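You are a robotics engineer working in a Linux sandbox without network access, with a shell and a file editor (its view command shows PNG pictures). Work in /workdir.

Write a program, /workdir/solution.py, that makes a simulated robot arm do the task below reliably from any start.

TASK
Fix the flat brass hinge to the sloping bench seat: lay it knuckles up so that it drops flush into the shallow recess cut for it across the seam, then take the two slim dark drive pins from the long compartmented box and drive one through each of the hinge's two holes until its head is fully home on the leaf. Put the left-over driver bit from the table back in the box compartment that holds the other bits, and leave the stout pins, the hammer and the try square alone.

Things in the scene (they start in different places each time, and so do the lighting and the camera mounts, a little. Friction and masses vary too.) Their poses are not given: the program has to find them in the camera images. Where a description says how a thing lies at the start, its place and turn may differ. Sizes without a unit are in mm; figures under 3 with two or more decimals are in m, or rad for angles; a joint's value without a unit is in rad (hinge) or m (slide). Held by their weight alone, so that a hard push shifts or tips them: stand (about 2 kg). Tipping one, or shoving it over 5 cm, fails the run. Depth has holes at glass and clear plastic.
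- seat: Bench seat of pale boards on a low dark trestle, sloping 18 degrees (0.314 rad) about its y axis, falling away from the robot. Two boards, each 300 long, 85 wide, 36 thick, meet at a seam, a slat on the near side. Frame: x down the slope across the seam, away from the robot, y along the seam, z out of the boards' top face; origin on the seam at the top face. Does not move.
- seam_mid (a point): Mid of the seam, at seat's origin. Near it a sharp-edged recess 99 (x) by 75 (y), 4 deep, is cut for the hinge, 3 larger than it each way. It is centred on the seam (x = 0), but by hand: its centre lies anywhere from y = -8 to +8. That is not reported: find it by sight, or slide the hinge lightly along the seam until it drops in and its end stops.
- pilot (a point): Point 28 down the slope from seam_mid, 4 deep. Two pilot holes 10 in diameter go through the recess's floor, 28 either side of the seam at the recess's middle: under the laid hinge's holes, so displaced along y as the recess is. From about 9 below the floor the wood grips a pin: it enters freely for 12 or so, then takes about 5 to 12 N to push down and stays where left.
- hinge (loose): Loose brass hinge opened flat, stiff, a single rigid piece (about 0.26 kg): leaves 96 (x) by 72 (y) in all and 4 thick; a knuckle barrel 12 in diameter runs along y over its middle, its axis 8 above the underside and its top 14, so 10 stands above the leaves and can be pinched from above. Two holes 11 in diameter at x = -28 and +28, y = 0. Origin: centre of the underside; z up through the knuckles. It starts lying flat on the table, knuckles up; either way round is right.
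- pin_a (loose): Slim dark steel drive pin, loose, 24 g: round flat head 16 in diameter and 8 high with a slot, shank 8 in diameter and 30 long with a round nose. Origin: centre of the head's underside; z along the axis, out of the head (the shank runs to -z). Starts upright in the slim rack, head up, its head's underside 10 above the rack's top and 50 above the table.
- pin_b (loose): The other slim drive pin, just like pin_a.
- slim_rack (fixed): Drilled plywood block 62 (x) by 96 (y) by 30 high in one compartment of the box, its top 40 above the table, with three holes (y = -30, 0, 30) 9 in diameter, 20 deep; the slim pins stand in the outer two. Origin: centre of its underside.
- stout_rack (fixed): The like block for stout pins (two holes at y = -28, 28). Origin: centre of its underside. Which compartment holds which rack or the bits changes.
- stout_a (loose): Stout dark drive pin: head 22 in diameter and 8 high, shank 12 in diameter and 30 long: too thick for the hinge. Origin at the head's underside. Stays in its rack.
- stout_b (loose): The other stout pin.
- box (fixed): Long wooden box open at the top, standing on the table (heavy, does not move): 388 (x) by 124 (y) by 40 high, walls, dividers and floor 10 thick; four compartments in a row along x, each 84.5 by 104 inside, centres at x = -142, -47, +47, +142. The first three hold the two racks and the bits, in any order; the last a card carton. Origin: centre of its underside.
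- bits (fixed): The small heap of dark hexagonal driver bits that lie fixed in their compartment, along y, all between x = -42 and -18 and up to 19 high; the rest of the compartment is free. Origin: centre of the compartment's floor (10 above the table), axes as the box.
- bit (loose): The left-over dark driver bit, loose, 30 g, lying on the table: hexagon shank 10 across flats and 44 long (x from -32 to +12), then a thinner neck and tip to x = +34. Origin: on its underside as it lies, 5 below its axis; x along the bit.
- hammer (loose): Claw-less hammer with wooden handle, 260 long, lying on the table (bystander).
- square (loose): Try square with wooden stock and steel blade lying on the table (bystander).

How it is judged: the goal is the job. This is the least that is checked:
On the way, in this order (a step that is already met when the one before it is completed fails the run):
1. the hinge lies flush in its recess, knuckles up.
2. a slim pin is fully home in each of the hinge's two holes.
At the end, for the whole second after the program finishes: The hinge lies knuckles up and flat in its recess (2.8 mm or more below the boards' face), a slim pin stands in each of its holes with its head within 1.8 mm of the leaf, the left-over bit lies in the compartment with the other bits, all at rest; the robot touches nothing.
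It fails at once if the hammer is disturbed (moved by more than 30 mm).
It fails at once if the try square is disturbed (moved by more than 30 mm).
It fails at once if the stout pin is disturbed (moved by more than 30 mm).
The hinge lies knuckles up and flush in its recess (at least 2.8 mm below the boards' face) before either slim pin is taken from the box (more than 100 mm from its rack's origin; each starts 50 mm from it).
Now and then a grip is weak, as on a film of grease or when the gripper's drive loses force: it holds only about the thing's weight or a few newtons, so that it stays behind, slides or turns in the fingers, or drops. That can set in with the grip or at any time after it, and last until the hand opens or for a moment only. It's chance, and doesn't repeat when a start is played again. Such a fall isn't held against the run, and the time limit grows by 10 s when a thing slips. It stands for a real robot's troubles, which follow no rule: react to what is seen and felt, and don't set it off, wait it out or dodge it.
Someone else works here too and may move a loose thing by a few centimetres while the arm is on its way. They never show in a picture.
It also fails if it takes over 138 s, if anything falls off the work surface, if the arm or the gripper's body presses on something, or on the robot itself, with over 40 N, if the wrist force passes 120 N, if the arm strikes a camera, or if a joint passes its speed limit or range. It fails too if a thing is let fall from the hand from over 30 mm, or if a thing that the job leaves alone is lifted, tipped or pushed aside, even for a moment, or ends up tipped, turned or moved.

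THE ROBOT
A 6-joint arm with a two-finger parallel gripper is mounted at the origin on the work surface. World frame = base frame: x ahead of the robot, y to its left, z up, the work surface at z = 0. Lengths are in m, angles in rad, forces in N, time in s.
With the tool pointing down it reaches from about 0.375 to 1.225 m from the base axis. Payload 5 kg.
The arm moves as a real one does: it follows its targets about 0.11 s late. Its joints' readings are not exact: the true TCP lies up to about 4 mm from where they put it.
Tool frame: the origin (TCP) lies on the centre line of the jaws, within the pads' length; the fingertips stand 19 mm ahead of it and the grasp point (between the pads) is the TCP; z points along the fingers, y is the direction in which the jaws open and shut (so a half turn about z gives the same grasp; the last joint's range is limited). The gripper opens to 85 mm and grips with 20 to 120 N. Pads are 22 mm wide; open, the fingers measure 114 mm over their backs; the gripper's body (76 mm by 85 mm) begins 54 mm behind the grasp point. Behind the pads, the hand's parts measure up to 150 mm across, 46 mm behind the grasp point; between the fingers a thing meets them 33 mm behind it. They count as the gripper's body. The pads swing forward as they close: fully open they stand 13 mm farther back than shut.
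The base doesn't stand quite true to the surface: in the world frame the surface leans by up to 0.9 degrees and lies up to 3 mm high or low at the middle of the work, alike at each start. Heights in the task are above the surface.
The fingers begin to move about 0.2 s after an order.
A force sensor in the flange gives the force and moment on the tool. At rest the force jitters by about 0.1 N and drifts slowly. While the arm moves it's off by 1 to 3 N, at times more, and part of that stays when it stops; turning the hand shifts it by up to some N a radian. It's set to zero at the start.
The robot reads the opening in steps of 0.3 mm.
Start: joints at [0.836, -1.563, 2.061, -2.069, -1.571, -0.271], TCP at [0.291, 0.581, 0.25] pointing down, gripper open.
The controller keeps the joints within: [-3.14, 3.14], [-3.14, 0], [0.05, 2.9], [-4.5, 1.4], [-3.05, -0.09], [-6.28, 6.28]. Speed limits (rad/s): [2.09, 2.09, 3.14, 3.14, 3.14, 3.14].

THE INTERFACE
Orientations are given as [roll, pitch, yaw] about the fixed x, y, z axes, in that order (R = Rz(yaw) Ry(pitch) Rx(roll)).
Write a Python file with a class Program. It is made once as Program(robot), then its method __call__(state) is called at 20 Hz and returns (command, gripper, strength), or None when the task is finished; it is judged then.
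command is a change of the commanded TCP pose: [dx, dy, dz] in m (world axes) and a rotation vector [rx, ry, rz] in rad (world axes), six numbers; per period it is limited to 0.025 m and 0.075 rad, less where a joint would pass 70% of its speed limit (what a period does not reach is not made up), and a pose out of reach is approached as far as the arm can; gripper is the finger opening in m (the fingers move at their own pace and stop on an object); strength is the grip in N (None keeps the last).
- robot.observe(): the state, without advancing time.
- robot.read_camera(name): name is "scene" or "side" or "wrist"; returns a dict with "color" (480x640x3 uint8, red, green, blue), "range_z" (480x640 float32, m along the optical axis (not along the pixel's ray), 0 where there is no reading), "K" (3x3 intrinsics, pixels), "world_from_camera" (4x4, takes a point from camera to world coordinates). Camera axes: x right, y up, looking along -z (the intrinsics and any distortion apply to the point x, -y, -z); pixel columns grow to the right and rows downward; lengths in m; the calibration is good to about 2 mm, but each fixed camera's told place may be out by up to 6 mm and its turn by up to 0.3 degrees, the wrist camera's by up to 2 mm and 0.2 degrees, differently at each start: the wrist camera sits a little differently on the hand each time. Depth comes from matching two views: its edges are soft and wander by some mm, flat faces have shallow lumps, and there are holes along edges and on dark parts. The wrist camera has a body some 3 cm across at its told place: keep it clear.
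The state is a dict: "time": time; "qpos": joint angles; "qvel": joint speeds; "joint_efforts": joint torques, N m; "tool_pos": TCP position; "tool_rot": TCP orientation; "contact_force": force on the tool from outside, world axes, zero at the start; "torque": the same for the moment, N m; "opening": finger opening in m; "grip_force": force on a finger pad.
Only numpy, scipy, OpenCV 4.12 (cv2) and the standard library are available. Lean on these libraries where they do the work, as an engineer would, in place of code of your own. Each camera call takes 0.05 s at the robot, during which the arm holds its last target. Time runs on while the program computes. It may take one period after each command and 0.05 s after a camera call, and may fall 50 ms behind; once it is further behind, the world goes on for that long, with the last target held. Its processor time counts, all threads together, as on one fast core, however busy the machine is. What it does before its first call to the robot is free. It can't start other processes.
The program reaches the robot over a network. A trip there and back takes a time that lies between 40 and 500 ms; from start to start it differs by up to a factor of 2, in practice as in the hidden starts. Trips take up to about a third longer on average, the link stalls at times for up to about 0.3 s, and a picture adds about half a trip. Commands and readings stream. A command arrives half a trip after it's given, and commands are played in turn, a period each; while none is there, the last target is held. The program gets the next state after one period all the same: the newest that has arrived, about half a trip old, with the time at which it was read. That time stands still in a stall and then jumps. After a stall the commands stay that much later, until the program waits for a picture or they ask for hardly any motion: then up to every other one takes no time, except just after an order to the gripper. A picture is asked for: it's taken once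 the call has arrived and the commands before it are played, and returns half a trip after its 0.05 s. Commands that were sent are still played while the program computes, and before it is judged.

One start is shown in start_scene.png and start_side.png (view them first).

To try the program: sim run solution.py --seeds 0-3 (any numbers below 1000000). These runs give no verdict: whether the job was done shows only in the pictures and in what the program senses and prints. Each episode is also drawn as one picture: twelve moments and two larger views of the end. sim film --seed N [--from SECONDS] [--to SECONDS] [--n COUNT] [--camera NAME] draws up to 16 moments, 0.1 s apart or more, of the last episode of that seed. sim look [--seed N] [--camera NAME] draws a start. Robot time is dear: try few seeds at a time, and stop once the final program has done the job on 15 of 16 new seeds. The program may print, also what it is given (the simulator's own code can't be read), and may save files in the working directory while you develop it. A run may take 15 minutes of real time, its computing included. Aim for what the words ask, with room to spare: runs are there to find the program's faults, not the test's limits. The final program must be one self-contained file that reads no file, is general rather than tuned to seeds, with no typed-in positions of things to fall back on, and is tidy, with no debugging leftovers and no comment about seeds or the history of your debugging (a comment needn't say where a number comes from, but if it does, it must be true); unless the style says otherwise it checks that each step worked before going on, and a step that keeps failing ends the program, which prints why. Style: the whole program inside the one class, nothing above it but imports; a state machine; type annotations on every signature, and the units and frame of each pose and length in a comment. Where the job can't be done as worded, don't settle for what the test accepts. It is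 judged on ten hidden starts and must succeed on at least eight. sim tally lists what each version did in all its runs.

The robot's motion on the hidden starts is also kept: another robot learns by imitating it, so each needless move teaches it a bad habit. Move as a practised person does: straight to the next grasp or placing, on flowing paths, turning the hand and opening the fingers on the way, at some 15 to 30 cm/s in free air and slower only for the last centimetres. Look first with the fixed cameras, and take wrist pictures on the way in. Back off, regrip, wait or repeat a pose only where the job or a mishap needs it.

View /workdir/start_scene.png

View /workdir/start_side.png

```bash
cd /workdir; ls -la; sim --help; sim run --help; sim look --help; nproc; python3 -V
```

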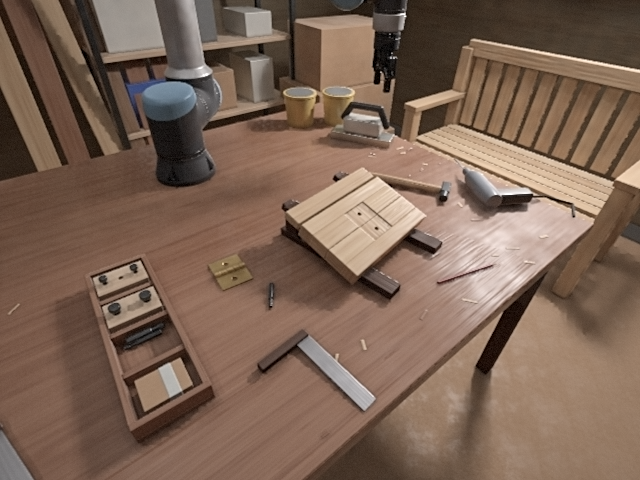

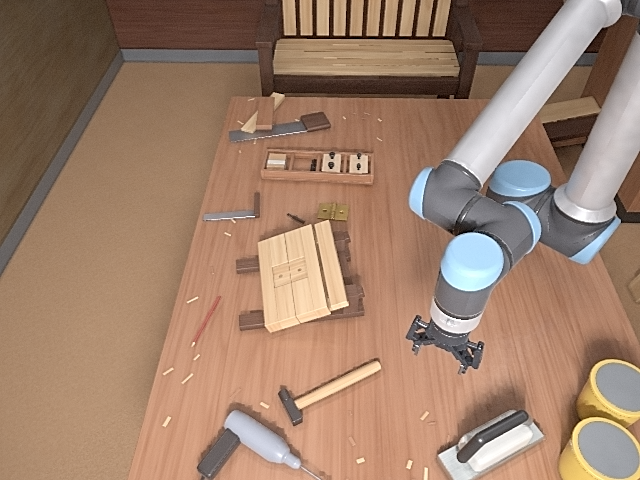

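```text
total 900
drwxr-xr-x  3 agent agent   4096 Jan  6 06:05 .
drwxr-xr-x 23 root  root    4096 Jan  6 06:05 ..
drwxr-xr-x  2 agent agent   4096 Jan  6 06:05 pics
-rw-r--r--  1 agent agent 448637 Jan  1  1970 start_scene.png
-rw-r--r--  1 agent agent 456950 Jan  1  1970 start_side.png
usage: sim [-h] {run,look,film,tally} ...

positional arguments:
  {run,look,film,tally}

options:
  -h, --help            show this help message and exit
usage: sim run [-h] [--seeds SEEDS] [--film] program

positional arguments:
  program

options:
  -h, --help     show this help message and exit
  --seeds SEEDS
  --film
usage: sim look [-h] [--seed SEED] [--camera CAMERA]

options:
  -h, --help       show this help message and exit
  --seed SEED
  --camera CAMERA
4
Python 3.13.15
```

```bash
cd /workdir; mkdir -p dev data; cat > dev/cap.py <<'E'
import numpy as np, pickle, time, os
class Program:
    def __init__(s, robot):
        s.r=robot; s.n=0
    def __call__(s, st):
        d={'state':st}
        for c in ('scene','side','wrist'):
            d[c]=s.r.read_camera(c); print(c, s.r.observe()['time'])
        k=len([f for f in os.listdir('/workdir/data') if f.startswith('cap')])
        pickle.dump(d,open(f'/workdir/data/cap{k}_{os.getpid()}.pkl','wb'))
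        print(st)
        for c in ('scene','side','wrist'): print(d[c]['K'], d[c]['world_from_camera'], d[c].keys())
        return None
E
sim run dev/cap.py --seeds 0; ls -la data pics; sim look --seed 1 --camera wrist
```

```text
seed 0: ran (2.74 s)
  peaks (forces smoothed over 0.04 s; joint_speed as a share of its limit): {'wrist_N': 0.04, 'joint_speed': 0.0}
  printed:
    scene 0.325
    side 0.8333
    wrist 1.275
    {'time': 0.0, 'qpos': array([ 0.83599447, -1.56330277,  2.06121041, -2.06879787, -1.57080064,
           -0.27101409]), 'qvel': array([ 4.02379498e-04, -1.89306498e-04, -2.84635702e-04, -7.71269004e-04,
            3.19107214e-05, -1.63126464e-04]), 'joint_efforts': array([-1.54883921e-01, -4.11394636e+01, -4.17557197e+01, -4.16045298e+00,
            6.70381235e-03,  2.15232371e-03]), 'tool_pos': array([0.29078935, 0.5813404 , 0.25034115]), 'tool_rot': array([ 3.14156336e+00, -8.93116212e-05,  1.10700856e+00]), 'contact_force': array([0., 0., 0.]), 'torque': array([-3.11766288e-05, -4.38665128e-04,  2.65353098e-04]), 'grip_force': 0.0, 'opening': 0.085408}
    [[359.32718487   0.         318.97583705]
     [  0.         359.32718487 234.21254952]
     [  0.           0.           1.        ]] [[ 0.61176244 -0.49197954  0.61943753  1.1019095 ]
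     [ 0.79099131  0.38927856 -0.47201159 -0.33676207]
     [-0.0089137   0.77872867  0.62729754  0.60258947]
     [ 0.          0.          0.          1.        ]] dict_keys(['color', 'range_z', 'K', 'world_from_camera'])
    [[524.63883531   0.         312.25898376]
     [  0.         524.63883531 240.62829588]
     [  0.           0.           1.        ]] [[-0.99805591  0.04618537 -0.04184858  0.51831593]
     [-0.06227498 -0.71214204  0.69926786  1.14594037]
     [ 0.00249381  0.70051455  0.71363377  1.16888403]
     [ 0.          0.          0.          1.        ]] dict_keys(['color', 'range_z', 'K', 'world_from_camera'])
    [[499.81516395   0.         323.99530875]
     [  0.         499.81516395 239.19733331]
     [  0.           0.           1.        ]] [[ 8.94434176e-01  4.25669601e-01  1.37087182e-01  3.47082219e-01]
     [-4.47199597e-01  8.51481128e-01  2.73847418e-01  6.41003240e-01]
     [-1.58626973e-04 -3.06243823e-01  9.51953095e-01  3.74939582e-01]
     [ 0.00000000e+00  0.00000000e+00  0.00000000e+00  1.00000000e+00]] dict_keys(['color', 'range_z', 'K', 'world_from_camera'])
1 run
data:
total 6312
drwxr-xr-x 2 agent agent    4096 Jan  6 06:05 .
drwxr-xr-x 5 agent agent    4096 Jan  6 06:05 ..
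-rw-r--r-- 1 agent agent 6453155 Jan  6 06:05 cap0_856.pkl

pics:
total 8
drwxr-xr-x 2 agent agent 4096 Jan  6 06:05 .
drwxr-xr-x 5 agent agent 4096 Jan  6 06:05 ..
picture: /workdir/pics/look_1.png
```

```bash
cd /workdir; sim run dev/cap.py --seeds 1-7 | grep -E "^seed|wrist [0-9]"; ls -tr data; cat > dev/common.py <<'E'
import numpy as np, pickle, glob, cv2
def caps():
    return [pickle.load(open(f,'rb')) for f in sorted(glob.glob('/workdir/data/cap*'), key=lambda f:__import__('os').path.getmtime(f))]
def cloud(c):
    K=c['K'];z=c['range_z'];T=c['world_from_camera']
    v,u=np.mgrid[:480,:640]
    p=np.stack([(u-K[0,2])/K[0,0]*z,-(v-K[1,2])/K[1,1]*z,-z],-1)
    return p@T[:3,:3].T+T[:3,3]
E
cat > dev/v1.py <<'E'
from common import *
C=caps()
for cam in ('scene','side'):
  im=[c[cam]['color'][:,:,::-1] for c in C]
  im+= [im[0]*0]*(9-len(im))
  cv2.imwrite(f'/workdir/pics/m_{cam}.png',np.vstack([np.hstack(im[i:i+3]) for i in (0,3,6)]))
E
cd dev; python3 v1.py; python3 -c "import matplotlib; print(1)"
```

View /workdir/pics/m_scene.png

View /workdir/pics/m_side.png

View /workdir/pics/look_1.png

```text
seed 1: ran (3.41 s)
    wrist 1.8167
seed 2: ran (2.86 s)
    wrist 1.4
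seed 3: ran (2.59 s)
    wrist 1.15
seed 4: ran (2.94 s)
    wrist 1.5083
seed 5: ran (2.99 s)
    wrist 1.5333
seed 6: ran (3.01 s)
    wrist 1.525
seed 7: ran (2.8 s)
    wrist 1.275
cap0_856.pkl
cap1_1066.pkl
cap2_1065.pkl
cap3_1062.pkl
cap4_1067.pkl
cap5_1584.pkl
cap6_1590.pkl
cap7_1587.pkl
Traceback (most recent call last):
  File "<string>", line 1, in <module>
    import matplotlib; print(1)
    ^^^^^^^^^^^^^^^^^
ModuleNotFoundError: No module named 'matplotlib'
```

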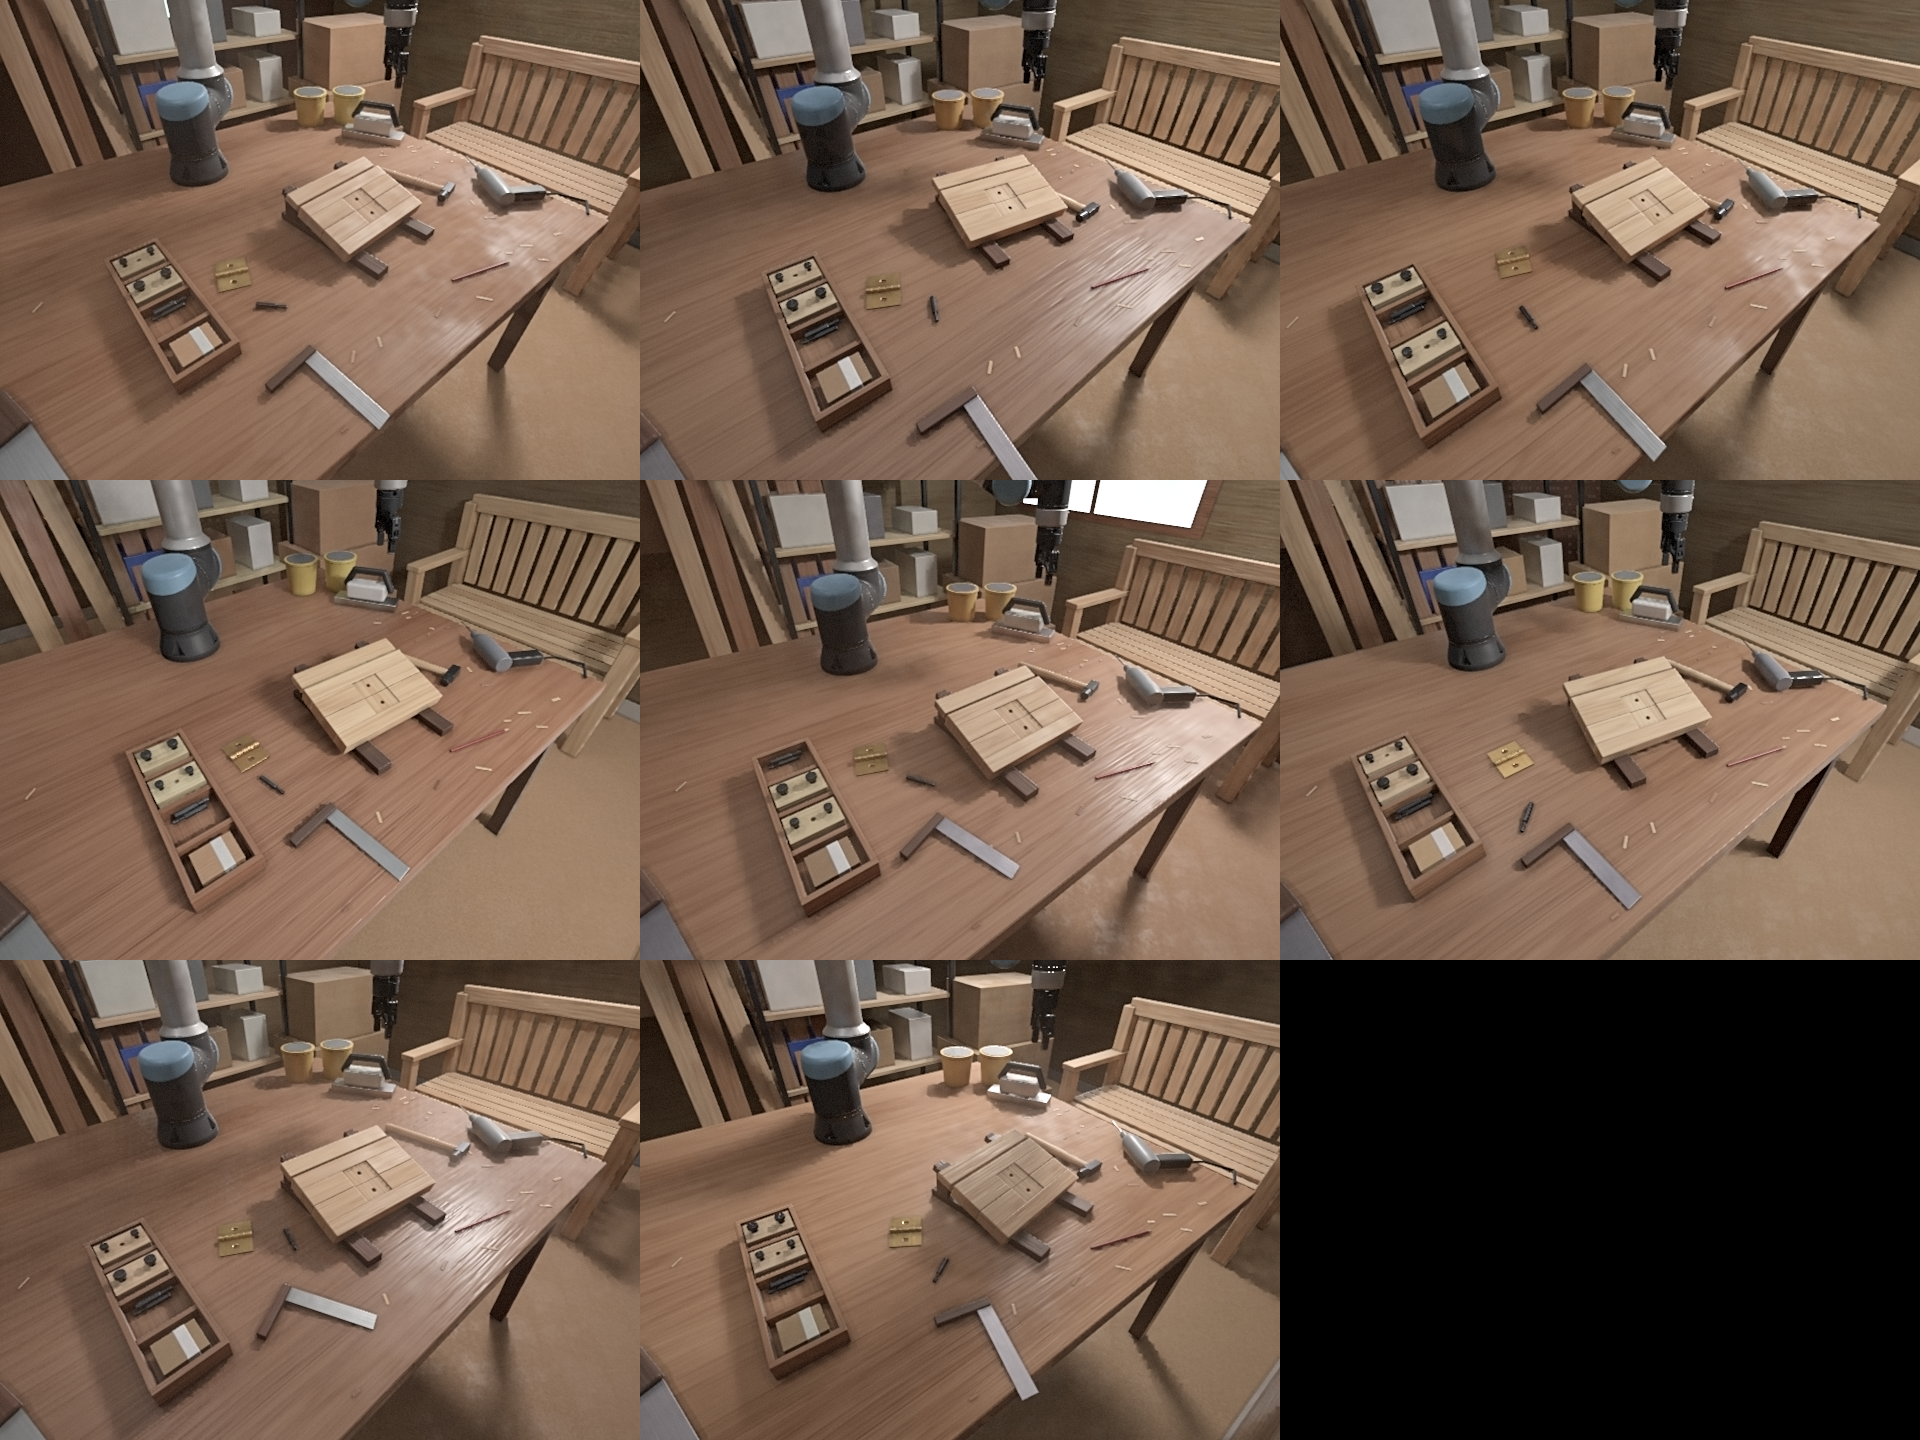

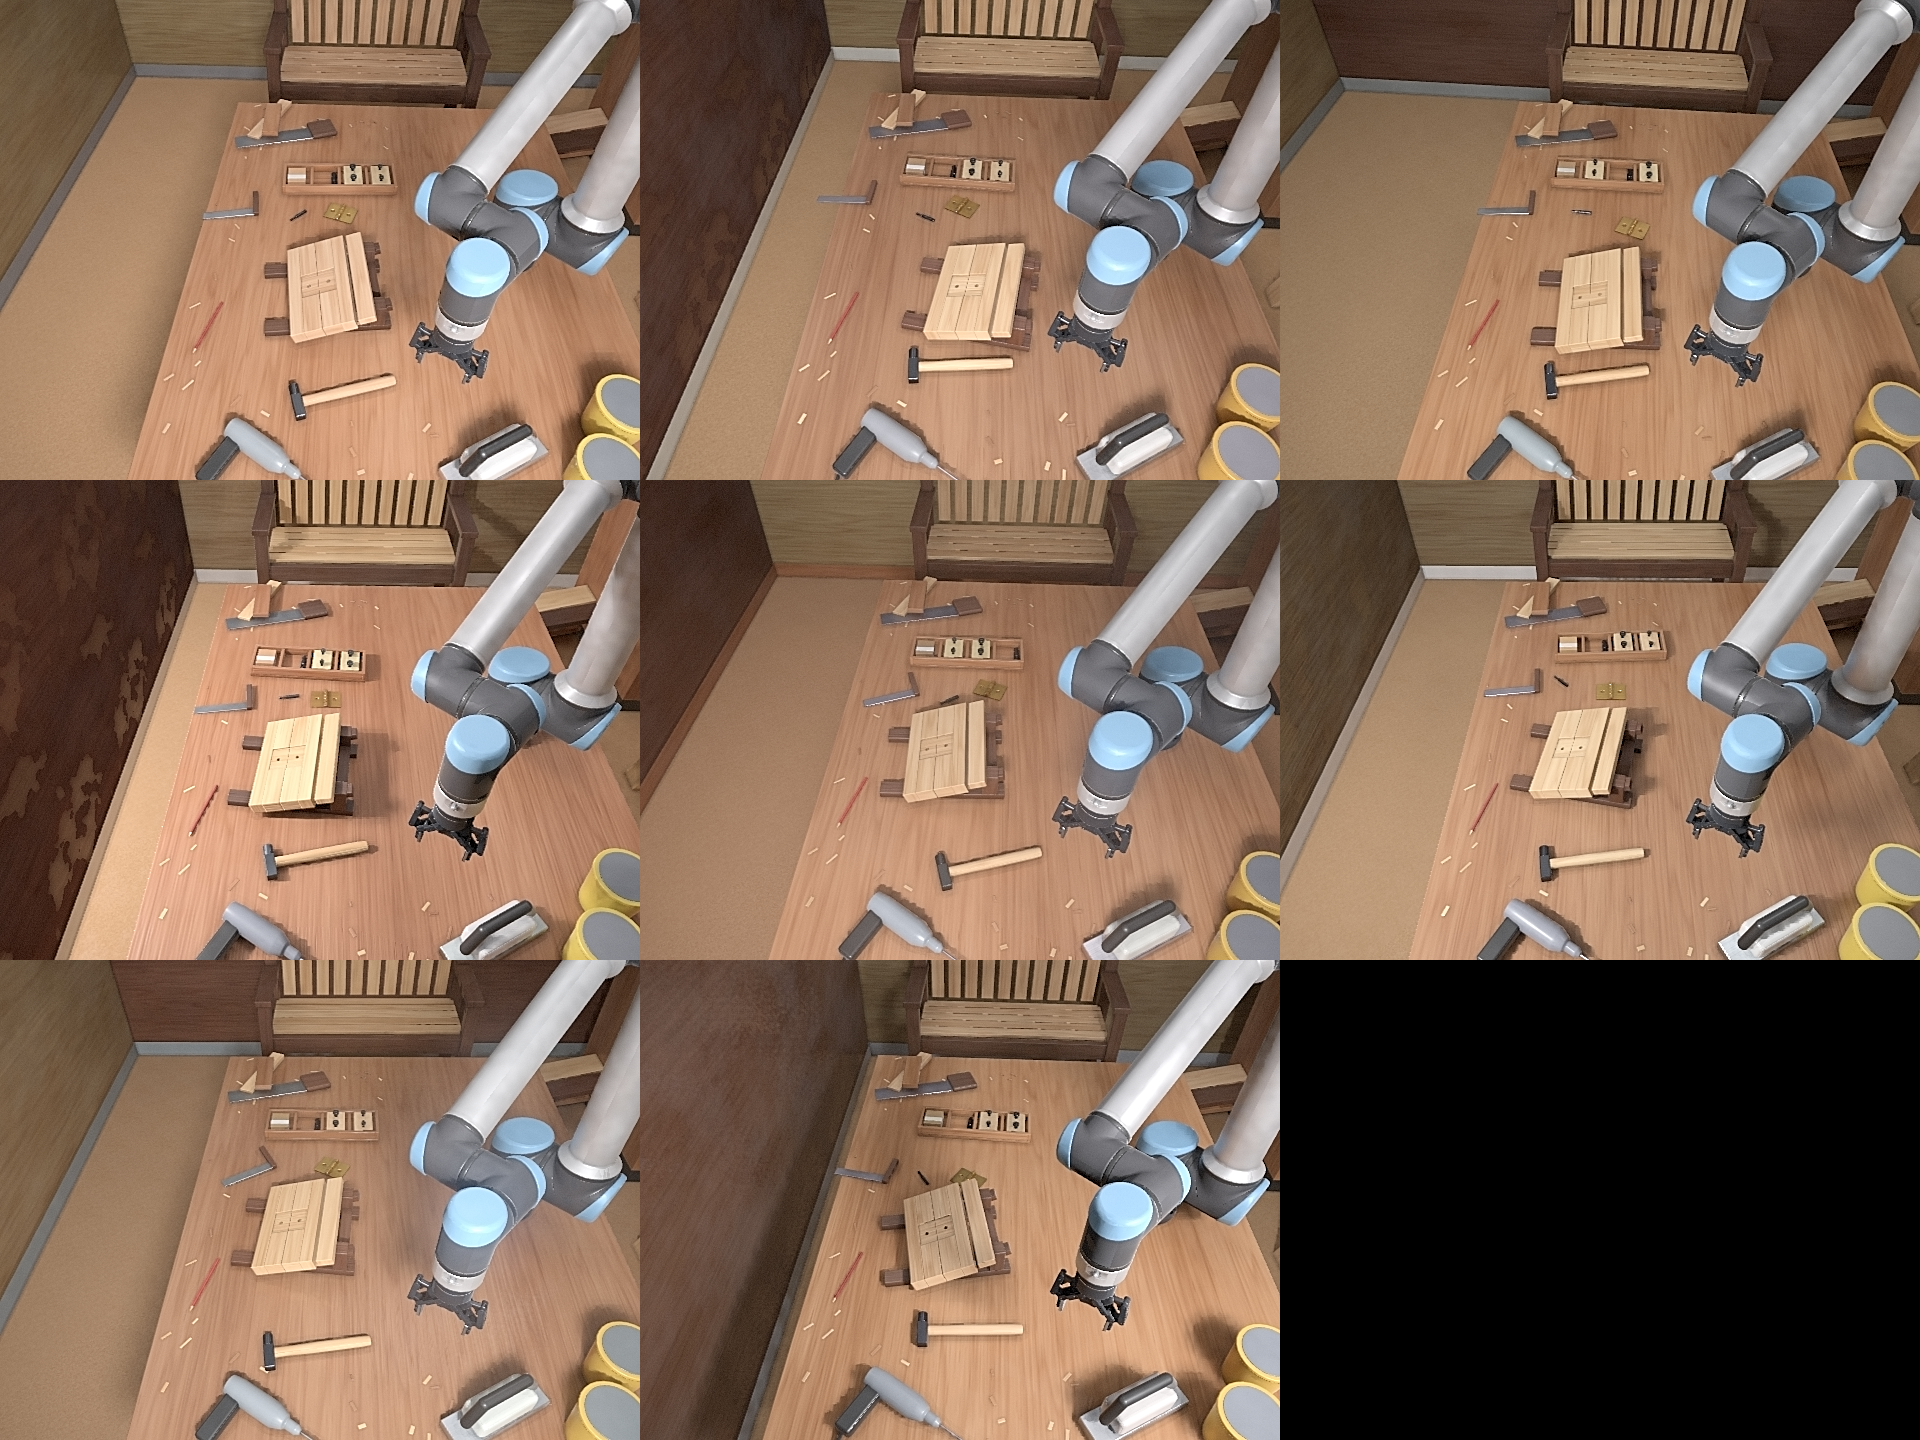

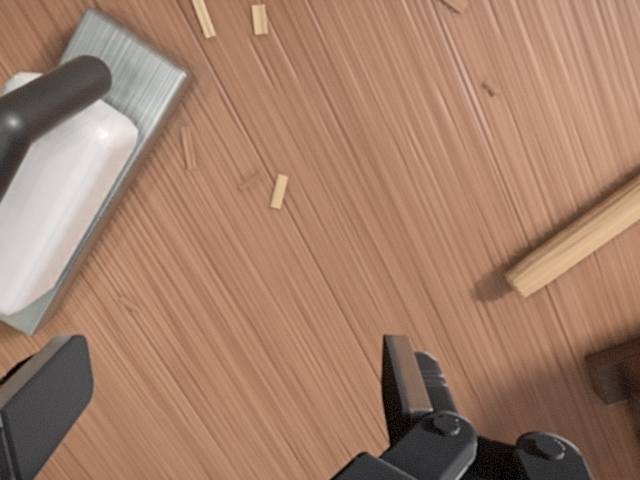

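```bash
cd /workdir/dev; cat > v2.py <<'E'
from common import *
from scipy.spatial.transform import Rotation as Ro
C=caps()
rows=[]
for c in C[:2]:
  row=[]
  for cam in ('scene','side'):
    P=cloud(c[cam]);ok=c[cam]['range_z']>0
    p=P[ok];col=c[cam]['color'][ok]
    m=(p[:,0]>.2)&(p[:,0]<1)&(abs(p[:,1])<.65)&(abs(p[:,2])<.015)
    q=p[m]
    for i in range(4):
        A=np.c_[q[:,:2]-[.6,0],np.ones(len(q))];k=np.linalg.lstsq(A,q[:,2],rcond=None)[0];r=q[:,2]-A@k;q=q[abs(r)<2.5*r.std()]
    print(cam,k,r.std())
    h=P[...,2]-((P[...,0]-.6)*k[0]+P[...,1]*k[1]+k[2])
    im=cv2.applyColorMap(np.clip((h+.01)/.06*255,0,255).astype('u1'),cv2.COLORMAP_TURBO);im[~ok]=0
    row.append(im)
  P=cloud(c['wrist']);ok=c['wrist']['range_z']>0;h=P[...,2]
  im=cv2.applyColorMap(np.clip((h+.01)/.03*255,0,255).astype('u1'),cv2.COLORMAP_TURBO);im[~ok]=0
  row.append(im)
  rows.append(np.hstack(row))
cv2.imwrite('../pics/h.png',np.vstack(rows))
np.set_printoptions(precision=4,suppress=True)
for c in C:
  s=c['state'];T=np.eye(4);T[:3,:3]=Ro.from_euler('xyz',s['tool_rot']).as_matrix();T[:3,3]=s['tool_pos']
  X=np.linalg.inv(T)@c['wrist']['world_from_camera']
  print(X[:3,3],Ro.from_matrix(X[:3,:3]).as_euler('xyz'),c['wrist']['K'][[0,0,1],[0,2,2]],c['scene']['world_from_camera'][:3,3])
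print(X)
z=c['wrist']['range_z'];print(z[z>0].min())
E
python3 v2.py
```

View /workdir/pics/h.png

```text
scene [-0.00562271 -0.01147766  0.00460111] 0.0012156640947875808
side [-0.00723586 -0.01284328 -0.00527426] 0.00296450143716491
scene [-0.00268146 -0.01654817 -0.00480332] 0.001237627012098222
side [-0.00208838 -0.01884041  0.00238317] 0.00293512955275908
[ 0.0786  0.0237 -0.1246] [ 2.8303 -0.0002  1.5706] [499.8152 323.9953 239.1973] [ 1.1019 -0.3368  0.6026]
[ 0.0785  0.0237 -0.1246] [ 2.8302 -0.0002  1.5706] [499.8152 323.9953 239.1973] [ 1.0914 -0.3108  0.5974]
[ 0.0785  0.0237 -0.1246] [ 2.8303 -0.0002  1.5706] [499.8152 323.9953 239.1973] [ 1.0744 -0.3106  0.5968]
[ 0.0785  0.0237 -0.1246] [ 2.8302 -0.0002  1.5706] [499.8152 323.9953 239.1973] [ 1.0861 -0.316   0.6028]
[ 0.0786  0.0237 -0.1246] [ 2.8303 -0.0002  1.5706] [499.8152 323.9953 239.1973] [ 1.1149 -0.3202  0.5918]
[ 0.0785  0.0237 -0.1246] [ 2.8302 -0.0002  1.5706] [499.8152 323.9953 239.1973] [ 1.1141 -0.3156  0.5988]
[ 0.0785  0.0237 -0.1246] [ 2.8302 -0.0002  1.5706] [499.8152 323.9953 239.1973] [ 1.077  -0.3307  0.5778]
[ 0.0786  0.0237 -0.1246] [ 2.8302 -0.0002  1.5706] [499.8152 323.9953 239.1973] [ 1.104  -0.3087  0.6071]
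[[ 0.0002  0.9519  0.3063  0.0786]
 [ 1.     -0.0002  0.0001  0.0237]
 [ 0.0002  0.3063 -0.9519 -0.1246]
 [ 0.      0.      0.      1.    ]]
0.07859932
```

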